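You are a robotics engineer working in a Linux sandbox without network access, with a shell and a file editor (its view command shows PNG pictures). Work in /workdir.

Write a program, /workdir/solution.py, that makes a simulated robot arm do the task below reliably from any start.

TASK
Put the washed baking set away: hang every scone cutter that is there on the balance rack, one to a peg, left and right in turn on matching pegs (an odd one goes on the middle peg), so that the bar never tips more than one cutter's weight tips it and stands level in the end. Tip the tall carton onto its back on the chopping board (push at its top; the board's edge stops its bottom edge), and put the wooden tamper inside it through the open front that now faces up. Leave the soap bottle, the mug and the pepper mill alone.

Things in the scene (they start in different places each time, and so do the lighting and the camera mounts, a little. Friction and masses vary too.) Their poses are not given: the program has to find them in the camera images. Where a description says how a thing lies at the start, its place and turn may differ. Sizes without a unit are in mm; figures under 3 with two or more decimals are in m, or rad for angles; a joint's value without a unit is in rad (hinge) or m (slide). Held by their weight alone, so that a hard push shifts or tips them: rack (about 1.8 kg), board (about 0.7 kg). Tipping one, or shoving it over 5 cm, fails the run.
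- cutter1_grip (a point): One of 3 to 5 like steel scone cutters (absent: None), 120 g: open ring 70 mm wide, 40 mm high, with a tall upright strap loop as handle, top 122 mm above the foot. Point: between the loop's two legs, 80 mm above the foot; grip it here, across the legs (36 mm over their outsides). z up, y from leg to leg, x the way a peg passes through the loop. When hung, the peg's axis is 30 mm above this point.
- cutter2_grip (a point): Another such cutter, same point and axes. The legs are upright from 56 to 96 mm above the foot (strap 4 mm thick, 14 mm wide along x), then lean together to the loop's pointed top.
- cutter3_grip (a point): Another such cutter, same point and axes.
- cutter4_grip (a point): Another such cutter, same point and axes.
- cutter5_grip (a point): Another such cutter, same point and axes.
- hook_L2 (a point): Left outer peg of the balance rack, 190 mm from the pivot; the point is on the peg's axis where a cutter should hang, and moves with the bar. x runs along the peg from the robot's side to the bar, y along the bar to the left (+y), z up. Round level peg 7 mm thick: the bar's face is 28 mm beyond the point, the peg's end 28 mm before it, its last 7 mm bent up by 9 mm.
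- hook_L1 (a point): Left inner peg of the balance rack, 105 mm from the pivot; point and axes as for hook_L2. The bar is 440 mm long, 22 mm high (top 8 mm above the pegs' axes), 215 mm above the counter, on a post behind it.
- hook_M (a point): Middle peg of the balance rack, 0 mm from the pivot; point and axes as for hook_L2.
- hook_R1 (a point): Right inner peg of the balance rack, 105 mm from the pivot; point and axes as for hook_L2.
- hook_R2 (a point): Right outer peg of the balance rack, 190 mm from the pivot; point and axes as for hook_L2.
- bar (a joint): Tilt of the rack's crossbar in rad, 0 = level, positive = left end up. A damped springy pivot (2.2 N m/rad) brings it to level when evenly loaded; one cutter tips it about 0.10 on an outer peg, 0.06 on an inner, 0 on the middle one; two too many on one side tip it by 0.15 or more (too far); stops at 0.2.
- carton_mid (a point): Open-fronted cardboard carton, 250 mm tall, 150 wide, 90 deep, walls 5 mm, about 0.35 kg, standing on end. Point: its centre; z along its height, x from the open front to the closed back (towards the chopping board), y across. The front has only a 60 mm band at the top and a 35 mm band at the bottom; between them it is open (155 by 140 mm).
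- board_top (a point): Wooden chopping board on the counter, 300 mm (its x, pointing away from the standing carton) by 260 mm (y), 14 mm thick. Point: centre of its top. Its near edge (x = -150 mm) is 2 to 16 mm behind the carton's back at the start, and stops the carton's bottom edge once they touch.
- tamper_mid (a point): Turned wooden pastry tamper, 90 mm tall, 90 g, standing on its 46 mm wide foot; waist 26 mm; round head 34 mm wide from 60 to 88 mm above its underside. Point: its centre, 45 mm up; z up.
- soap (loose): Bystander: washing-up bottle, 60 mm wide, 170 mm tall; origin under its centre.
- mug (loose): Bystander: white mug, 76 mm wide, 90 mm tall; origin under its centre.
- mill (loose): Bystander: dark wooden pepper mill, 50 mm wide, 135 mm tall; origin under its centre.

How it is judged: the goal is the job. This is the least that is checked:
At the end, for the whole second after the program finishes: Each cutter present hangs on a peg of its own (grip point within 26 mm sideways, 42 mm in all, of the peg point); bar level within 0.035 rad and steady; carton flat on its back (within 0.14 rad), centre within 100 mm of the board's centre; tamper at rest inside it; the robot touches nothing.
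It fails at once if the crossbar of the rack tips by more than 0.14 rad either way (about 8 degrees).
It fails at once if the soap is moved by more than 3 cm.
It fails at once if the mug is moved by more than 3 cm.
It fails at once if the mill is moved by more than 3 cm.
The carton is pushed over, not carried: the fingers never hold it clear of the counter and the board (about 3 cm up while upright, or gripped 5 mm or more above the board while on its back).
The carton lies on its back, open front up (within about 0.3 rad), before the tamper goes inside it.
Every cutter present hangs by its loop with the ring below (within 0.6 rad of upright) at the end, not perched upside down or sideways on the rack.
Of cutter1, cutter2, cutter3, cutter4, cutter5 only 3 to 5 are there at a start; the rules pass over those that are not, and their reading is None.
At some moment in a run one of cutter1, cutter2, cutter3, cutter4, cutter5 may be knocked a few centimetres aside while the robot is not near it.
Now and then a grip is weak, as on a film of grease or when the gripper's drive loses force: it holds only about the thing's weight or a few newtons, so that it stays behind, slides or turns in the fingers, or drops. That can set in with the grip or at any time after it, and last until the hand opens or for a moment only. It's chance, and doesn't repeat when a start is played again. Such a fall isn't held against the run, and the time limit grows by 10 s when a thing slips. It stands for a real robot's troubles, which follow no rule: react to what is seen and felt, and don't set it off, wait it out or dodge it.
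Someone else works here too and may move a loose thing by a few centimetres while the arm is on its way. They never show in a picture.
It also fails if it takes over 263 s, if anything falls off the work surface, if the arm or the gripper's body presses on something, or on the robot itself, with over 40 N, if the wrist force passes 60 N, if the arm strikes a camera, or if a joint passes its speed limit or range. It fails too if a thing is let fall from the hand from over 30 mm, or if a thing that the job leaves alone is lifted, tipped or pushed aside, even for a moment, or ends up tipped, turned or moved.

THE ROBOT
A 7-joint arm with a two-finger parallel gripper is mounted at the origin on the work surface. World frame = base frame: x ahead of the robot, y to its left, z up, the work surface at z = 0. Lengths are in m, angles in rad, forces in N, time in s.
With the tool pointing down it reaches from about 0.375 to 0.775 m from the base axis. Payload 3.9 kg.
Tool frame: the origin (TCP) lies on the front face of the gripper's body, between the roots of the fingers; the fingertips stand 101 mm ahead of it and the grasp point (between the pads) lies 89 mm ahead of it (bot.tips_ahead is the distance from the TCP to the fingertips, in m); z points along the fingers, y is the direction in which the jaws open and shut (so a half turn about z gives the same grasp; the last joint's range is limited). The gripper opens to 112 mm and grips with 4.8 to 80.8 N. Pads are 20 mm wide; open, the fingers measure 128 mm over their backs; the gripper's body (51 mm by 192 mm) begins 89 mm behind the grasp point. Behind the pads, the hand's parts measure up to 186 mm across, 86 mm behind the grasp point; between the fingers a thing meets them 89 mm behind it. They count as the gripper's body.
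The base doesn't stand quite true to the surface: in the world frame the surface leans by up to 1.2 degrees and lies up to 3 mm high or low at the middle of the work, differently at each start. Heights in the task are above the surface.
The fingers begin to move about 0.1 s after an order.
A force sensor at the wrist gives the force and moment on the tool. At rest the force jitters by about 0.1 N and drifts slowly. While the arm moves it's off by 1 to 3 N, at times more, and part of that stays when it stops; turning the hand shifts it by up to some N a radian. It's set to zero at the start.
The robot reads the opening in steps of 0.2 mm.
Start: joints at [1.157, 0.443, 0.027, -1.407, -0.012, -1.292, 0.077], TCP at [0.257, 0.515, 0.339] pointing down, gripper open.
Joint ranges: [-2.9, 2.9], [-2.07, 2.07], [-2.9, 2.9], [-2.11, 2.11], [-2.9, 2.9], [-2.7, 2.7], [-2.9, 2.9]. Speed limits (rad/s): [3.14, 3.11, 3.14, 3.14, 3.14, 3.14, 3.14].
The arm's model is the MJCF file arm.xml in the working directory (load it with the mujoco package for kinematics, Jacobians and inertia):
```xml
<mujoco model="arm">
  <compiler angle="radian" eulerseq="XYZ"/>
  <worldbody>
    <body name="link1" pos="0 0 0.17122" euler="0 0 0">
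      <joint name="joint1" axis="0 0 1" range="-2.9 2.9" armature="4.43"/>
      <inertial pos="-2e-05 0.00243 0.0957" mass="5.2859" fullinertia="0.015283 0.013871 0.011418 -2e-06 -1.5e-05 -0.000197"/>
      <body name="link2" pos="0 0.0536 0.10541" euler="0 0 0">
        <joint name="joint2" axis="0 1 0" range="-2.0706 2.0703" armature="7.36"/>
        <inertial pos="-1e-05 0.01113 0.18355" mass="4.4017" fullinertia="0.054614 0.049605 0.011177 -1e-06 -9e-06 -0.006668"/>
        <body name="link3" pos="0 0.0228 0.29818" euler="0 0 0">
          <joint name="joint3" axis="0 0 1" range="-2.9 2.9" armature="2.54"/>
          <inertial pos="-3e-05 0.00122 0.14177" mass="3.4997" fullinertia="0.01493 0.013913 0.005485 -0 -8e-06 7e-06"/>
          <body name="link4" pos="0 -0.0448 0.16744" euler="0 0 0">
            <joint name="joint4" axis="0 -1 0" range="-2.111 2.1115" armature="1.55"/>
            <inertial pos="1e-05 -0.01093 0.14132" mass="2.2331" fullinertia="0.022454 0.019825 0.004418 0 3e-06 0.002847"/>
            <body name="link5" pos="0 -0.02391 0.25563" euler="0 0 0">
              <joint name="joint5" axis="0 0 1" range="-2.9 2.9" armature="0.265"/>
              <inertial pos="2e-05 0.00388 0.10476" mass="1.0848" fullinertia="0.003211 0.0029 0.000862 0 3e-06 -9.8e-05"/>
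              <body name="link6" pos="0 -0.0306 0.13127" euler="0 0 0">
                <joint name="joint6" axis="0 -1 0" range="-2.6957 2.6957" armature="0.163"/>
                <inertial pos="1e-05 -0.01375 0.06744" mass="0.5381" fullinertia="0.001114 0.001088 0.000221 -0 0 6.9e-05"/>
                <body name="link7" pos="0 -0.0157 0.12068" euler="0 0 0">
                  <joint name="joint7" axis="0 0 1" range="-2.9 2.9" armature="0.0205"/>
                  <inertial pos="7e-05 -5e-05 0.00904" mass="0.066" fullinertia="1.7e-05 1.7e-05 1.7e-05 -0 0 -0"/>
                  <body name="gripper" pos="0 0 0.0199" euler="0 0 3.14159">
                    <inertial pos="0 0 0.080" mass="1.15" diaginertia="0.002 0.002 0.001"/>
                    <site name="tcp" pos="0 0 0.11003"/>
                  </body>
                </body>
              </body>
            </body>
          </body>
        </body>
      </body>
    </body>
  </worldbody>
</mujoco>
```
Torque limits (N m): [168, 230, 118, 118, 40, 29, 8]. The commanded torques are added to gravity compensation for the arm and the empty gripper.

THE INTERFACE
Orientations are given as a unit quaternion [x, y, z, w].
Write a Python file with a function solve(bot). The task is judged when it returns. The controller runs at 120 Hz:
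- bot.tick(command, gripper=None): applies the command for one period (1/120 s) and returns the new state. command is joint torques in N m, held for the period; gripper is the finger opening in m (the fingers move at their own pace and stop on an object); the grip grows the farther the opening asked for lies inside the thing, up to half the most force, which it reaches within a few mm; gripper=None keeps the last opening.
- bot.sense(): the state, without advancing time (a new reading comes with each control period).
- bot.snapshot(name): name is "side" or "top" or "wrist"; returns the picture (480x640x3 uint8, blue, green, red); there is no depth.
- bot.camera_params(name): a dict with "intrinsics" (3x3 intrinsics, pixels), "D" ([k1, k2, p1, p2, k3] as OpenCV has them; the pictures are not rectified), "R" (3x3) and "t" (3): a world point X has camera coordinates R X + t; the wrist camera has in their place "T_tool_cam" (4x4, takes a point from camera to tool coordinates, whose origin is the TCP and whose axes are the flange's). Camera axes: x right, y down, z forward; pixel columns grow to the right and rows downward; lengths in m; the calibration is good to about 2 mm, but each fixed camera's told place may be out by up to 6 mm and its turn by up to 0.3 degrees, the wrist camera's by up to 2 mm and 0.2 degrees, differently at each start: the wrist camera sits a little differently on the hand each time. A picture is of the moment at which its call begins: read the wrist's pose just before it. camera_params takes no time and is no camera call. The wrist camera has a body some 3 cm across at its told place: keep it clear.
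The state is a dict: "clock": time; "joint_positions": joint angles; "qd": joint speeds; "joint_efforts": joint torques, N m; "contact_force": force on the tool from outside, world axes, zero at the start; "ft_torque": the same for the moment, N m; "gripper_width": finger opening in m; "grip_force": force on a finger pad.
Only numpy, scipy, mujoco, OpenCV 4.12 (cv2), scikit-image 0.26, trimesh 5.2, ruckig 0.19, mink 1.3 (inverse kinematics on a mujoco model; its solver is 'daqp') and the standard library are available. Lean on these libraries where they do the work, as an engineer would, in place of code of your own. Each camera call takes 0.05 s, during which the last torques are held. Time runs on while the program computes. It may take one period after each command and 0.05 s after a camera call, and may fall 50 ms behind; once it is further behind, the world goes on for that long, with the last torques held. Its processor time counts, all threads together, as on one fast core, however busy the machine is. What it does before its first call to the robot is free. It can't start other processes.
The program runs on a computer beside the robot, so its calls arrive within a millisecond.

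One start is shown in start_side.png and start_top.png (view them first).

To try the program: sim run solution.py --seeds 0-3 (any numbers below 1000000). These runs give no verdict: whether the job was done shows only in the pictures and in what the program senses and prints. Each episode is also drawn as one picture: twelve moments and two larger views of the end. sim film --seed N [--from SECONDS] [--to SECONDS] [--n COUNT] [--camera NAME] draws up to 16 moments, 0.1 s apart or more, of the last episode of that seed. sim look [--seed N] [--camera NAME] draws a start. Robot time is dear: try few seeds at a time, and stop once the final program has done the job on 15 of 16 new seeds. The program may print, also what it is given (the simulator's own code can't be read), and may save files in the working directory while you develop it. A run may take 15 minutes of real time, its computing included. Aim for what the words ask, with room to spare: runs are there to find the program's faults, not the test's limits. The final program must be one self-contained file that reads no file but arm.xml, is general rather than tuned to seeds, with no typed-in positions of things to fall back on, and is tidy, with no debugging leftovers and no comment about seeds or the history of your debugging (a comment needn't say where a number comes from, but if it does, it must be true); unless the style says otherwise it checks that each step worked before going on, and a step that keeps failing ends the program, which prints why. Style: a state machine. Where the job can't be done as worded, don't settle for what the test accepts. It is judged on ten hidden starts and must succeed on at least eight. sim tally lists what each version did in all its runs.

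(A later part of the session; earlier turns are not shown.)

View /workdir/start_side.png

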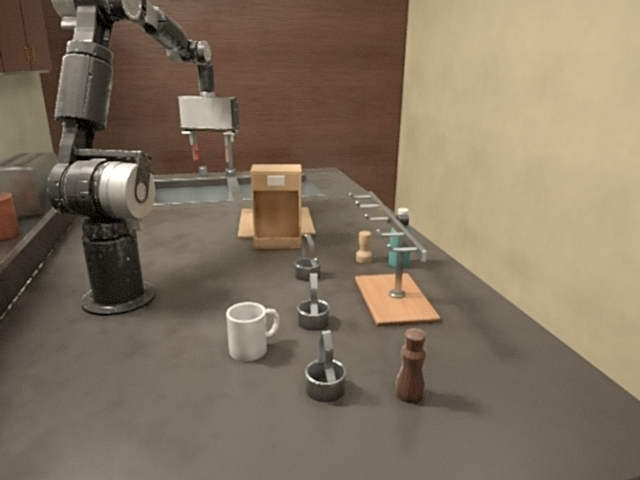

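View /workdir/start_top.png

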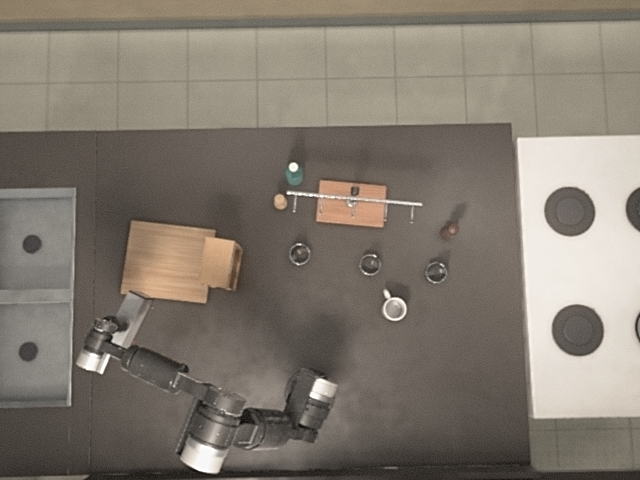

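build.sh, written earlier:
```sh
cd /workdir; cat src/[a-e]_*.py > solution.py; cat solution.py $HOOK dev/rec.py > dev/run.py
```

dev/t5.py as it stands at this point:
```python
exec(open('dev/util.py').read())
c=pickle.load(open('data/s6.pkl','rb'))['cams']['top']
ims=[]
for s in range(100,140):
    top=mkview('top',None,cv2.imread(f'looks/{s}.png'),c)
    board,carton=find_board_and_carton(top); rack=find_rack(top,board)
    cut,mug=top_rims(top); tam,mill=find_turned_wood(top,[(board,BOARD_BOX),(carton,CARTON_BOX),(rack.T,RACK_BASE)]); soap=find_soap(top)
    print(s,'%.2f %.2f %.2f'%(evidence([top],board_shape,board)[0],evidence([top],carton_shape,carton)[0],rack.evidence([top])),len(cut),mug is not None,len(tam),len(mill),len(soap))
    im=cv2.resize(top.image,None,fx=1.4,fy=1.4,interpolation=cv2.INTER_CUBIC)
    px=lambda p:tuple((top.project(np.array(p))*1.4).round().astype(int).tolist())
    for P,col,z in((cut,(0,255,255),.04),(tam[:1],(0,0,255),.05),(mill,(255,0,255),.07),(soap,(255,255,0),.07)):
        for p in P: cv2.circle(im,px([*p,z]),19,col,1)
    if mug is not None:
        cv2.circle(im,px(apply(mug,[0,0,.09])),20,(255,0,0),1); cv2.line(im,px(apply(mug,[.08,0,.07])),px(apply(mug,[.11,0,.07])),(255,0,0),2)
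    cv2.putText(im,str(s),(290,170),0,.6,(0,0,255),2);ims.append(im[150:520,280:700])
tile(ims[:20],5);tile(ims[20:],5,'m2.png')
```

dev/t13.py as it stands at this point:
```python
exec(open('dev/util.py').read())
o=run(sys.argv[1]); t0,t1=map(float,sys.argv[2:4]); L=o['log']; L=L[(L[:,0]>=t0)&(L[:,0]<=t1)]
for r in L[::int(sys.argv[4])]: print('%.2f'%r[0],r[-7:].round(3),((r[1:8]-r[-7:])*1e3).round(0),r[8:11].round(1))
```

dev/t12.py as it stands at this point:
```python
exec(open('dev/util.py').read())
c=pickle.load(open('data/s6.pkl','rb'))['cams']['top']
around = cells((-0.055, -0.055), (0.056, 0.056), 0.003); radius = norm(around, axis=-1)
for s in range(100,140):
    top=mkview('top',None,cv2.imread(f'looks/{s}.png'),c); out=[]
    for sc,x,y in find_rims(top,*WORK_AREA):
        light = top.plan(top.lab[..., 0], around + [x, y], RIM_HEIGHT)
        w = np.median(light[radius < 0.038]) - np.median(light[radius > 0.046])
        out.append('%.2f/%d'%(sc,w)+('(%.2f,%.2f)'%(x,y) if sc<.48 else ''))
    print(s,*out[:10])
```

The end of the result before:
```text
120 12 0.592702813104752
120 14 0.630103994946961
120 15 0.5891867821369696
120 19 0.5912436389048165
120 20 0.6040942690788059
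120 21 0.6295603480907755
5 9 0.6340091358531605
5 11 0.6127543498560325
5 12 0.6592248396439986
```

```bash
cd /workdir && sh build.sh; time sim look --seed 140 --camera top
```

```text
picture: /workdir/pics/look_60.png

real	0m5.807s
user	0m0.095s
sys	0m0.026s
```

```bash
cd /workdir && for s in $(seq 140 199); do f=$(sim look --seed $s --camera top | sed 's/picture: //'); mv $f looks/$s.png; done; sed -i 's/range(100,140)/range(int(sys.argv[1]),int(sys.argv[2]))/; s/^tile.*/tile(ims[:30],6);tile(ims[30:],6,"m2.png")/; s/im\[150:520,280:700\]/cv2.resize(draw(top,[(board_shape,board),(carton_shape,carton)]+rack.parts,1.4,im=im)[150:520,130:700],None,fx=.75,fy=.75,interpolation=cv2.INTER_AREA)/' dev/t5.py; python3 dev/t5.py 140 200 | tr '\n' ';'
```

View /workdir/m.png

View /workdir/m2.png

```text
140 0.70 0.52 0.81 4 True 1 1 1;141 0.66 0.58 0.74 4 True 2 1 1;142 0.73 0.49 0.78 6 True 3 1 1;143 0.73 0.63 0.83 5 True 2 1 1;144 0.66 0.60 0.71 3 True 1 1 1;145 0.66 0.64 0.66 3 True 2 1 1;146 0.68 0.48 0.74 4 True 2 1 1;147 0.74 0.66 0.83 4 True 1 1 1;148 0.73 0.67 0.81 3 True 1 1 1;149 0.65 0.68 0.79 3 True 2 1 1;150 0.67 0.53 0.76 3 True 1 1 1;151 0.55 0.47 0.75 4 True 2 1 1;152 0.67 0.70 0.81 3 True 2 1 1;153 0.66 0.59 0.77 4 True 2 1 1;154 0.62 0.56 0.71 4 True 2 1 1;155 0.68 0.66 0.82 5 True 1 1 1;156 0.70 0.65 0.80 5 True 1 1 1;157 0.73 0.50 0.72 5 True 1 1 1;158 0.60 0.49 0.78 4 True 3 1 1;159 0.66 0.64 0.78 5 True 1 1 1;160 0.70 0.68 0.78 6 True 2 1 1;161 0.75 0.70 0.77 4 True 1 1 1;162 0.74 0.55 0.72 4 True 2 1 1;163 0.72 0.61 0.76 4 True 3 1 1;164 0.68 0.63 0.78 3 True 1 1 1;165 0.72 0.54 0.76 3 True 2 1 1;166 0.76 0.49 0.73 4 True 1 1 1;167 0.61 0.71 0.83 4 True 2 1 1;168 0.66 0.66 0.75 5 True 1 1 1;169 0.70 0.59 0.71 3 True 1 1 1;170 0.74 0.70 0.80 4 True 1 1 1;171 0.63 0.55 0.76 4 True 2 1 1;172 0.73 0.60 0.69 4 True 2 1 1;173 0.64 0.62 0.73 3 True 1 0 1;174 0.67 0.52 0.71 4 True 3 1 1;175 0.69 0.55 0.73 4 True 2 1 1;176 0.63 0.69 0.82 4 True 1 1 1;177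 0.66 0.45 0.76 4 True 3 1 1;178 0.72 0.63 0.83 4 True 1 1 1;179 0.68 0.67 0.71 5 True 2 1 1;180 0.74 0.59 0.73 5 True 1 1 1;181 0.70 0.60 0.67 4 True 1 1 1;182 0.75 0.70 0.82 3 True 2 1 1;183 0.74 0.50 0.65 4 True 3 1 1;184 0.72 0.62 0.79 5 True 3 1 1;185 0.73 0.57 0.69 4 True 3 1 1;186 0.69 0.64 0.74 5 True 1 1 1;187 0.70 0.71 0.72 4 True 1 1 1;188 0.76 0.64 0.74 4 True 2 1 1;189 0.68 0.69 0.78 5 True 2 1 1;190 0.66 0.50 0.78 4 True 3 1 1;191 0.68 0.62 0.75 3 True 2 1 1;192 0.62 0.66 0.77 5 True 1 1 1;193 0.69 0.65 0.75 5 True 1 1 1;194 0.70 0.66 0.64 5 True 1 1 1;195 0.65 0.55 0.67 6 True 2 1 1;196 0.66 0.55 0.80 6 True 2 1 1;197 0.71 0.71 0.79 3 True 2 1 1;198 0.64 0.61 0.77 5 True 2 1 1;199 0.71 0.64 0.79 4 True 2 1 1;
```

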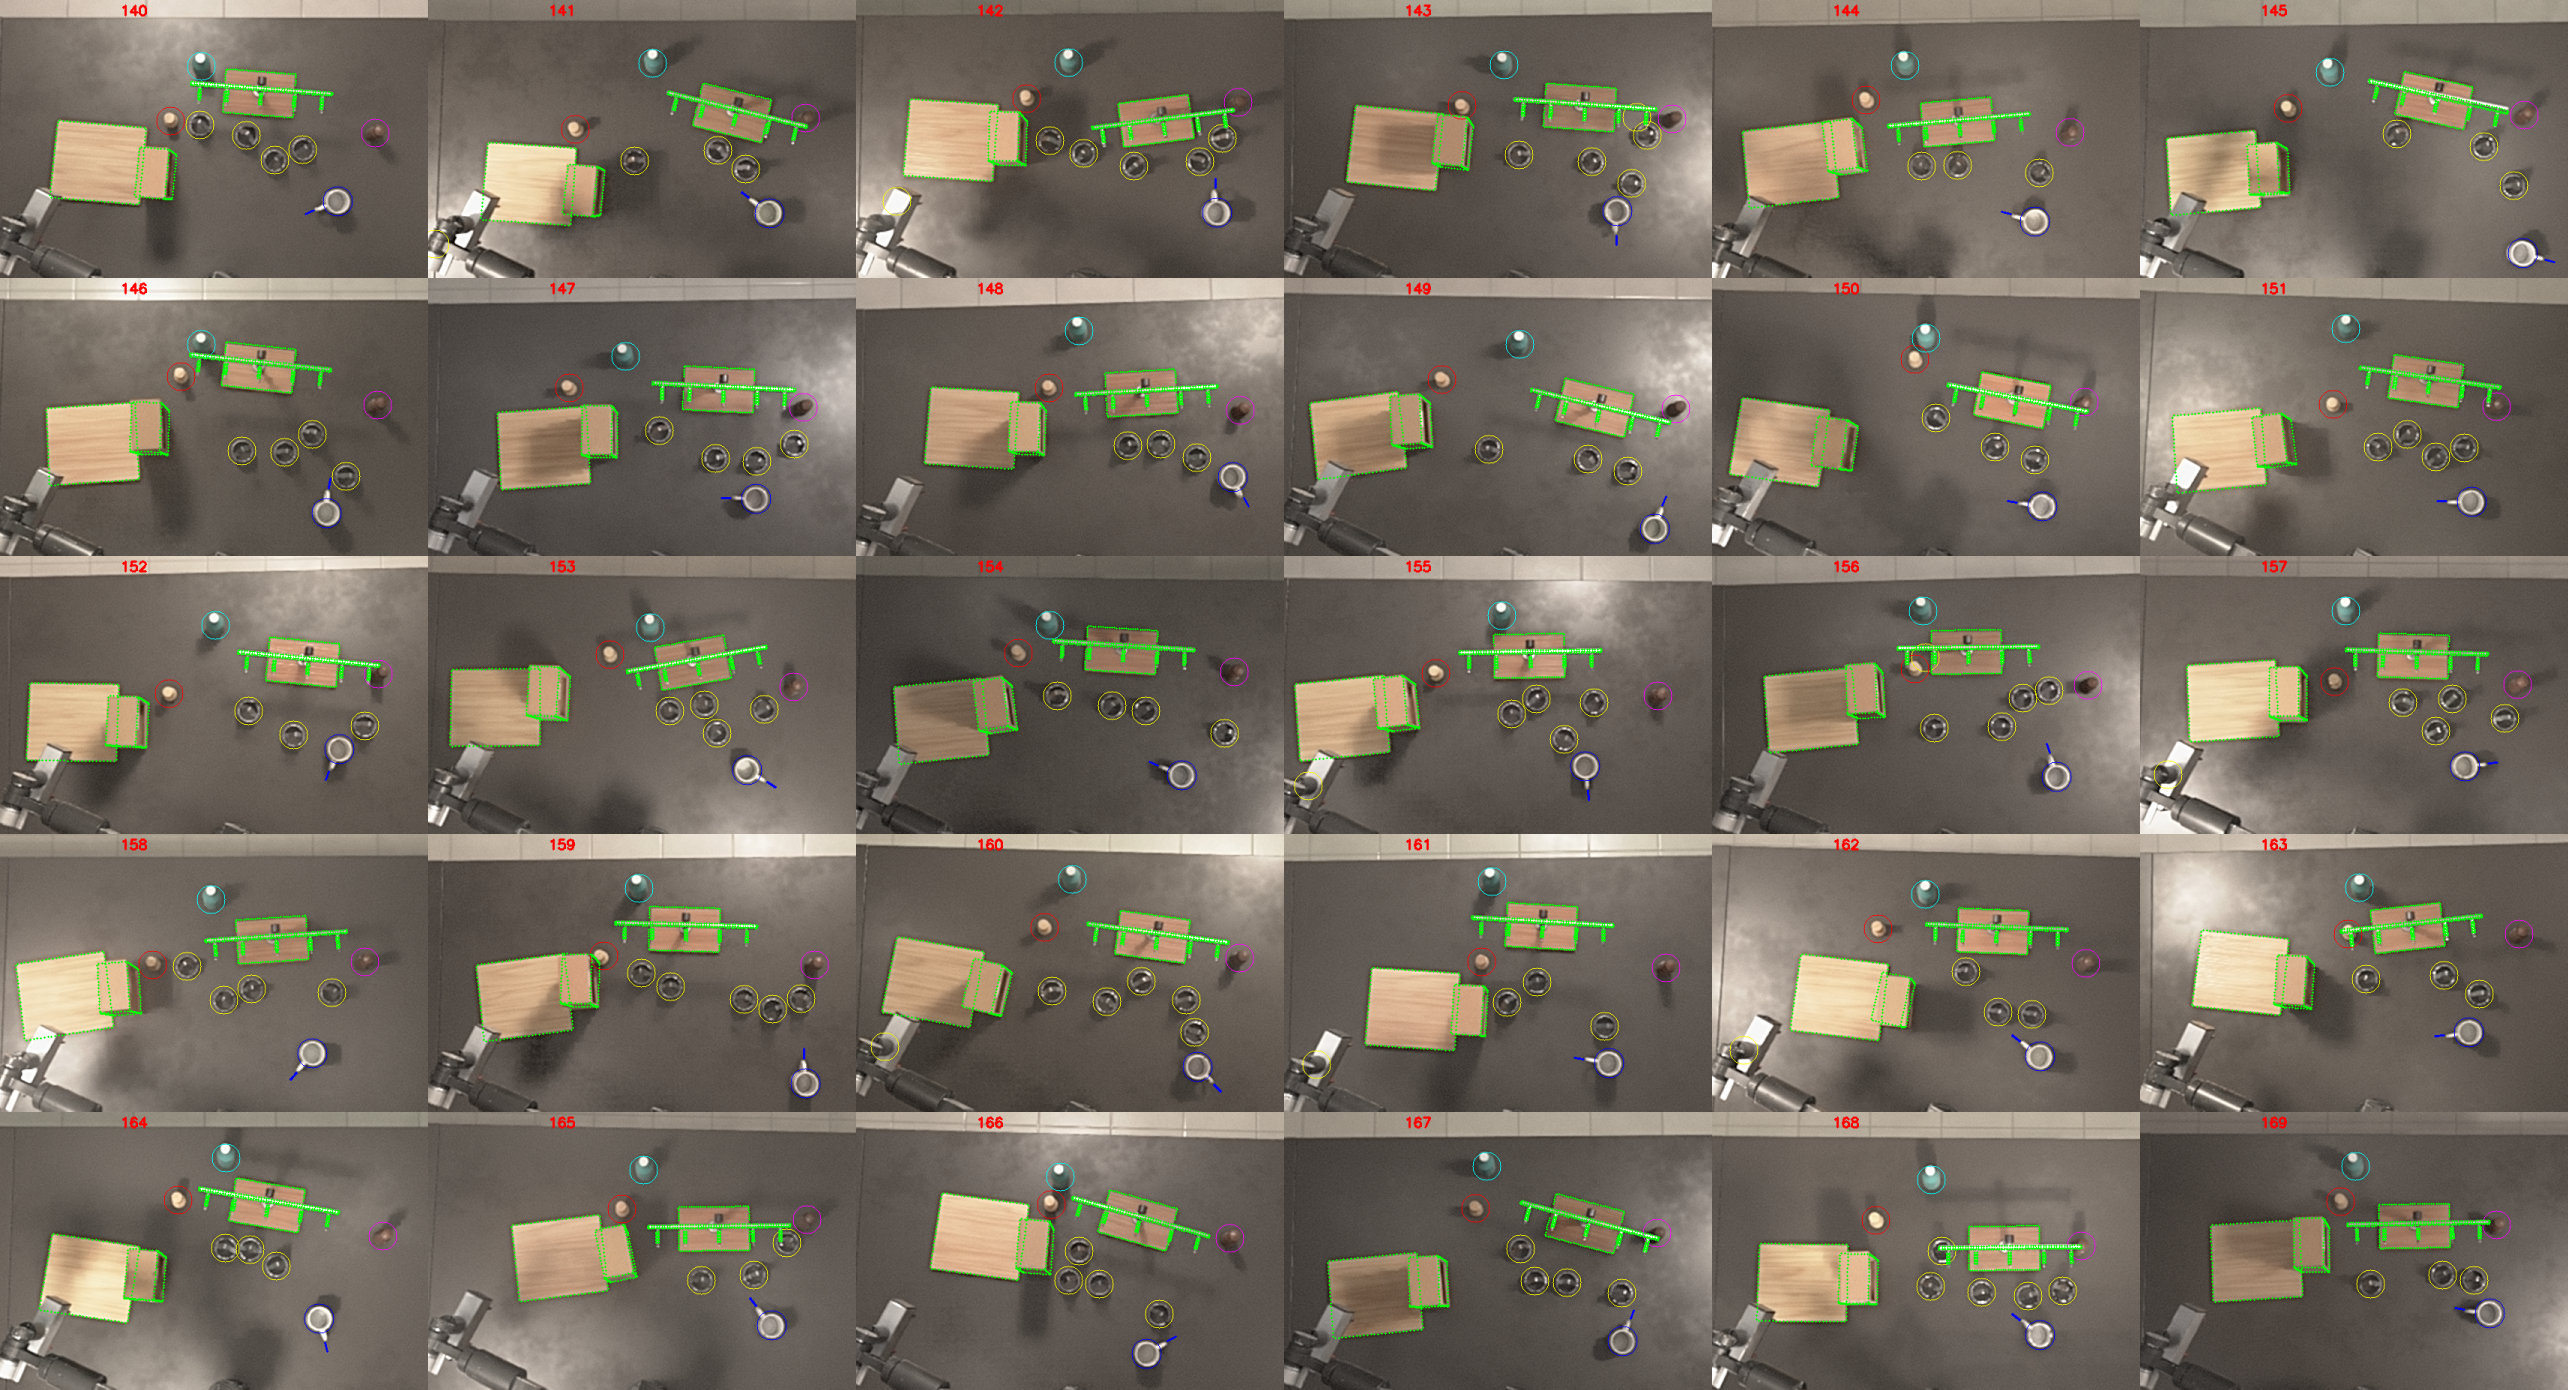

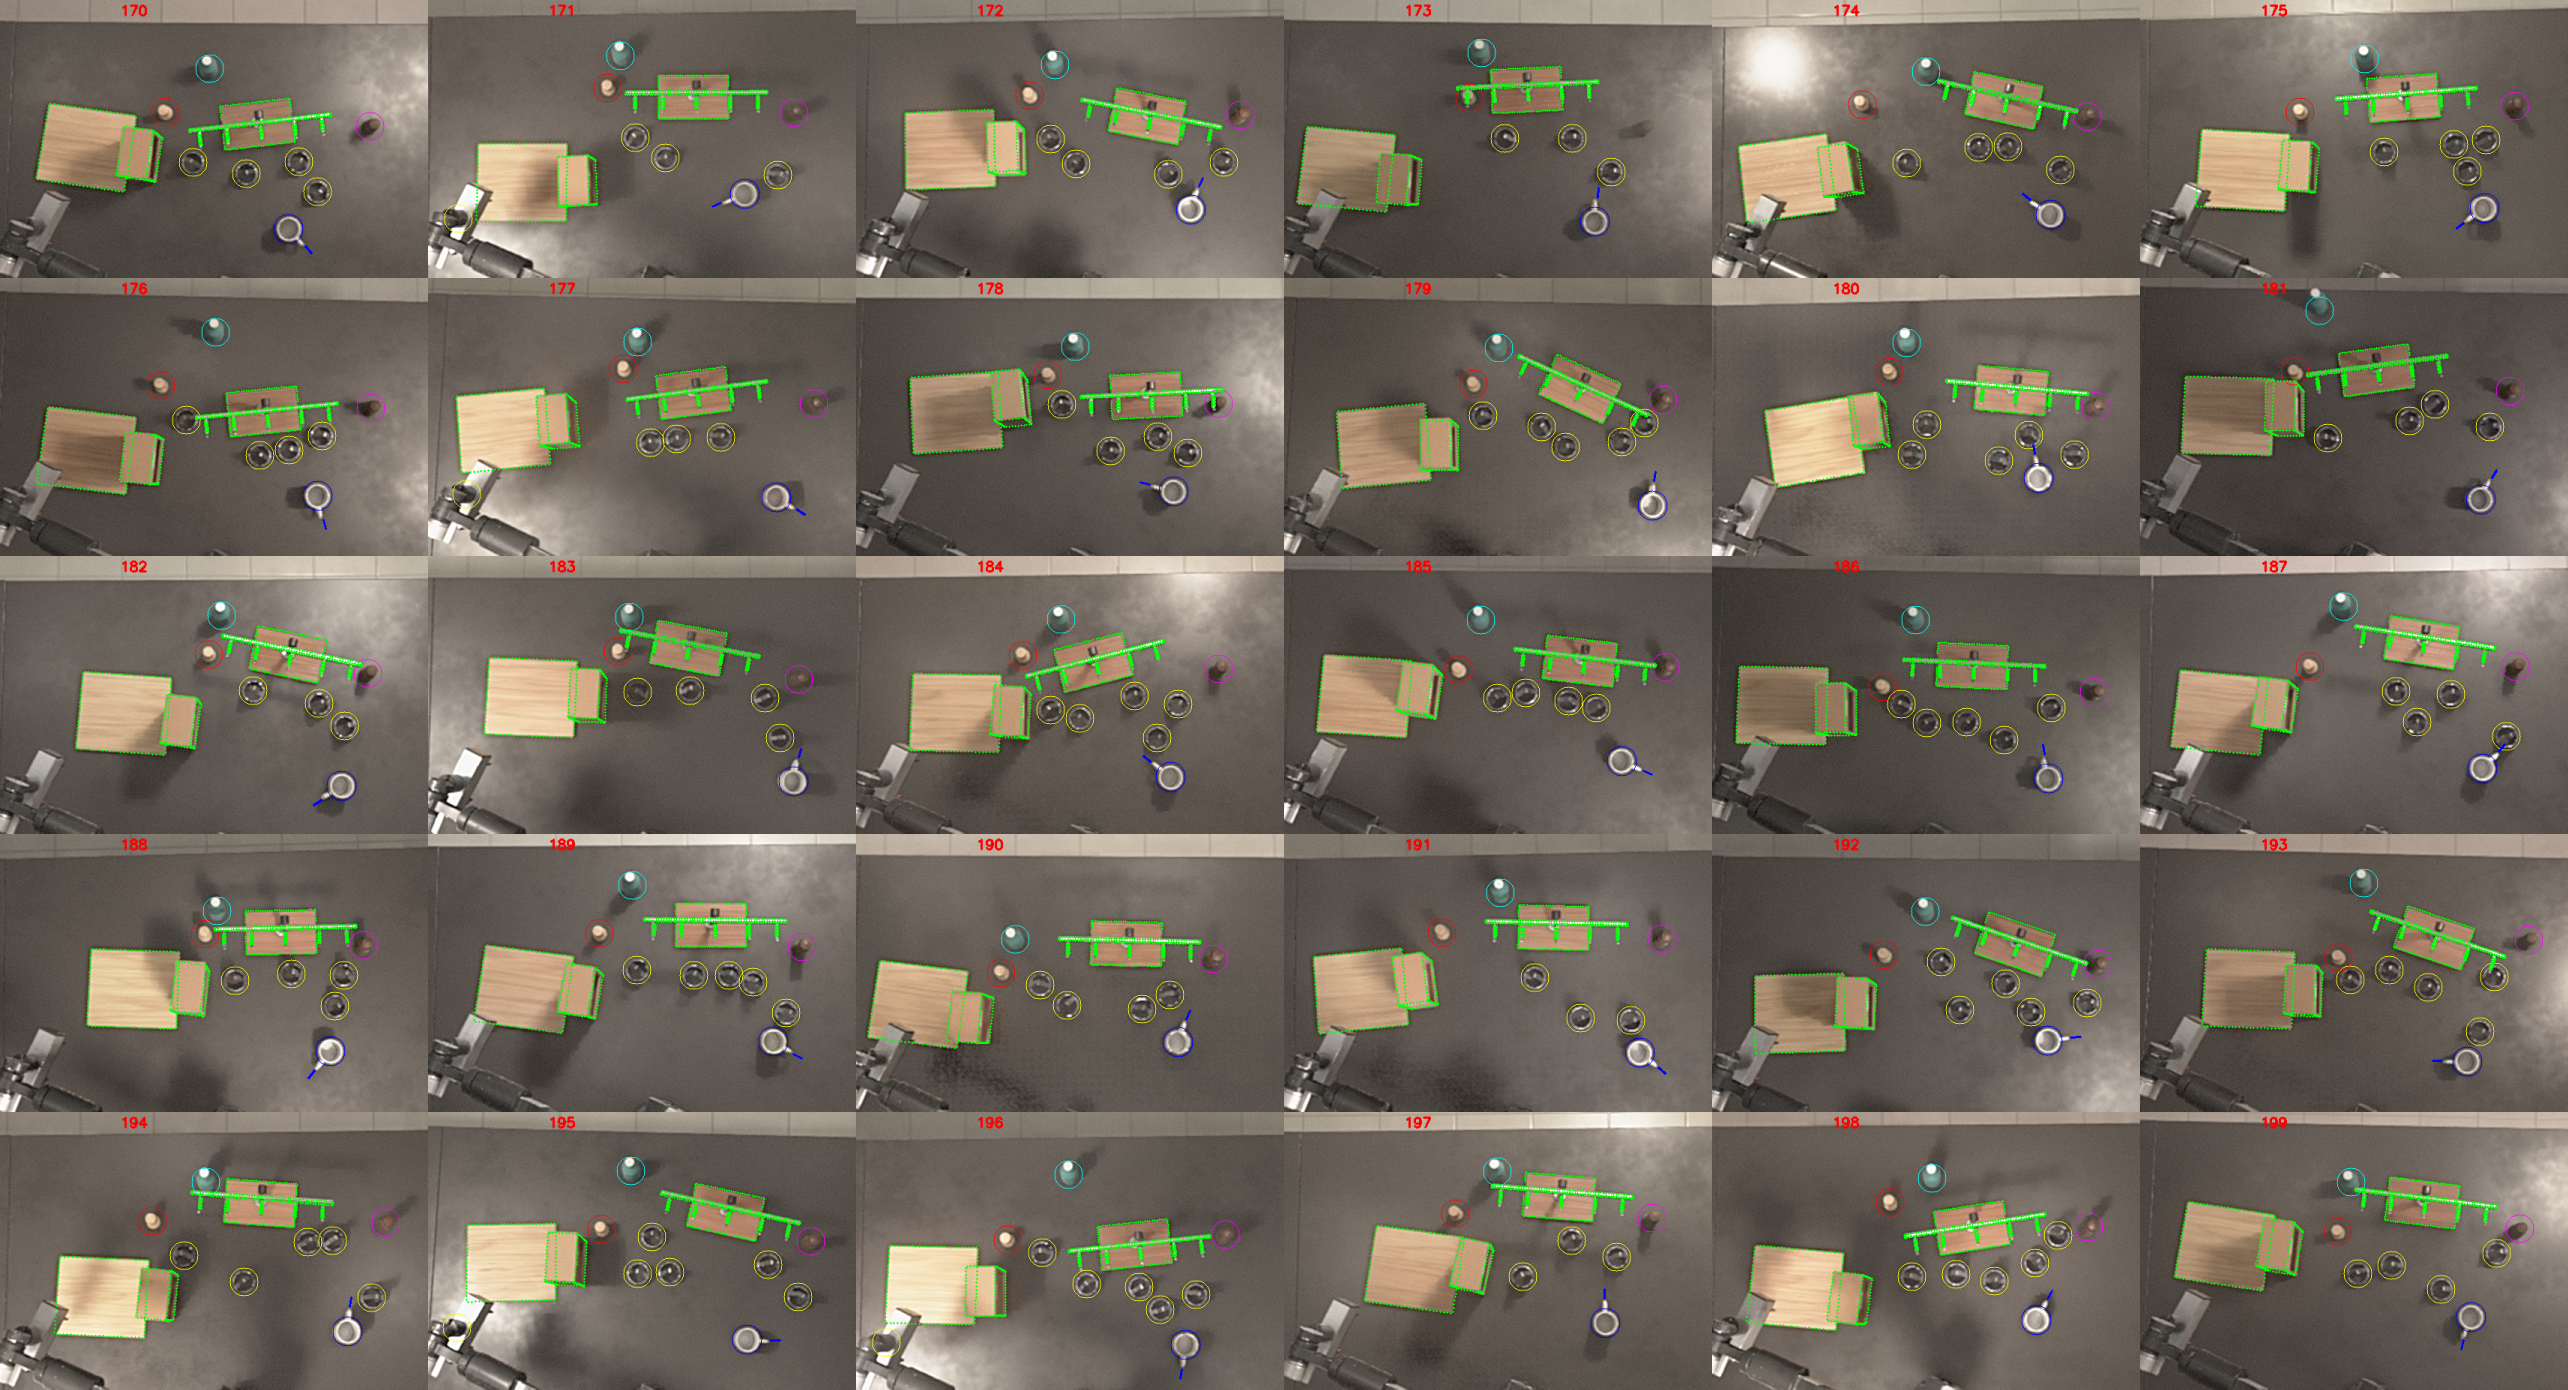

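```bash
cd /workdir && cat > dev/t22.py <<'P'
exec(open('dev/util.py').read())
c=pickle.load(open('data/s6.pkl','rb'))['cams']['top']
R=[]
for s in range(int(sys.argv[1]),int(sys.argv[2])):
    top=mkview('top',None,cv2.imread(f'looks/{s}.png'),c)
    board,carton=find_board_and_carton(top); rack=find_rack(top,board); boxes=[(board,BOARD_BOX),(carton,CARTON_BOX),(rack.T,RACK_BASE)]
    wood = woodiness(top) * top.without([apply(T, corners(box)) for T, box in boxes]).clear
    pale = np.clip((np.arctan2(top.lab[..., 2], top.lab[..., 1]) - 0.9) / 0.15, 0, 1).astype(np.float32)
    out=[]
    for layer,z in((wood*(1-pale),.07),(wood*pale,.05)):
        grid = cells(*WORK_AREA, 0.003); plan=top.plan(layer,grid,z); score = cv2.GaussianBlur(plan, (0, 0), 5) - cv2.GaussianBlur(plan, (0, 0), 15)
        for _ in range(2):
            i, j = np.unravel_index(score.argmax(), score.shape); out.append(score.max()); cv2.circle(score, (int(j), int(i)), 20, 0, -1)
    print(s,*np.round(out,2))
P
(for r in "100 125" "125 150" "150 175" "175 200"; do python3 dev/t22.py $r & done; wait) > a1.txt; sort -k2 -n a1.txt | head -8; echo; sort -k3 -n a1.txt | tail -5; echo; awk '{print $4-$5,$0}' a1.txt | sort -n | head -5
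```

```text
173 0.1 0.1 0.5 0.11
151 0.19 0.0 0.63 0.3
160 0.24 0.12 0.67 0.29
167 0.28 0.11 0.66 0.17
171 0.28 0.01 0.67 0.25
197 0.28 0.1 0.66 0.31
165 0.31 0.0 0.67 0.17
121 0.32 0.09 0.64 0.26

131 0.34 0.16 0.63 0.22
149 0.43 0.16 0.67 0.17
161 0.57 0.16 0.66 0.11
192 0.54 0.16 0.67 0.09
148 0.6 0.24 0.67 0.06

0.11 163 0.49 0.06 0.33 0.22
0.26 111 0.36 0.01 0.55 0.29
0.3 196 0.56 0.0 0.6 0.3
0.31 130 0.53 0.0 0.52 0.21
0.32 117 0.43 0.1 0.52 0.2
```

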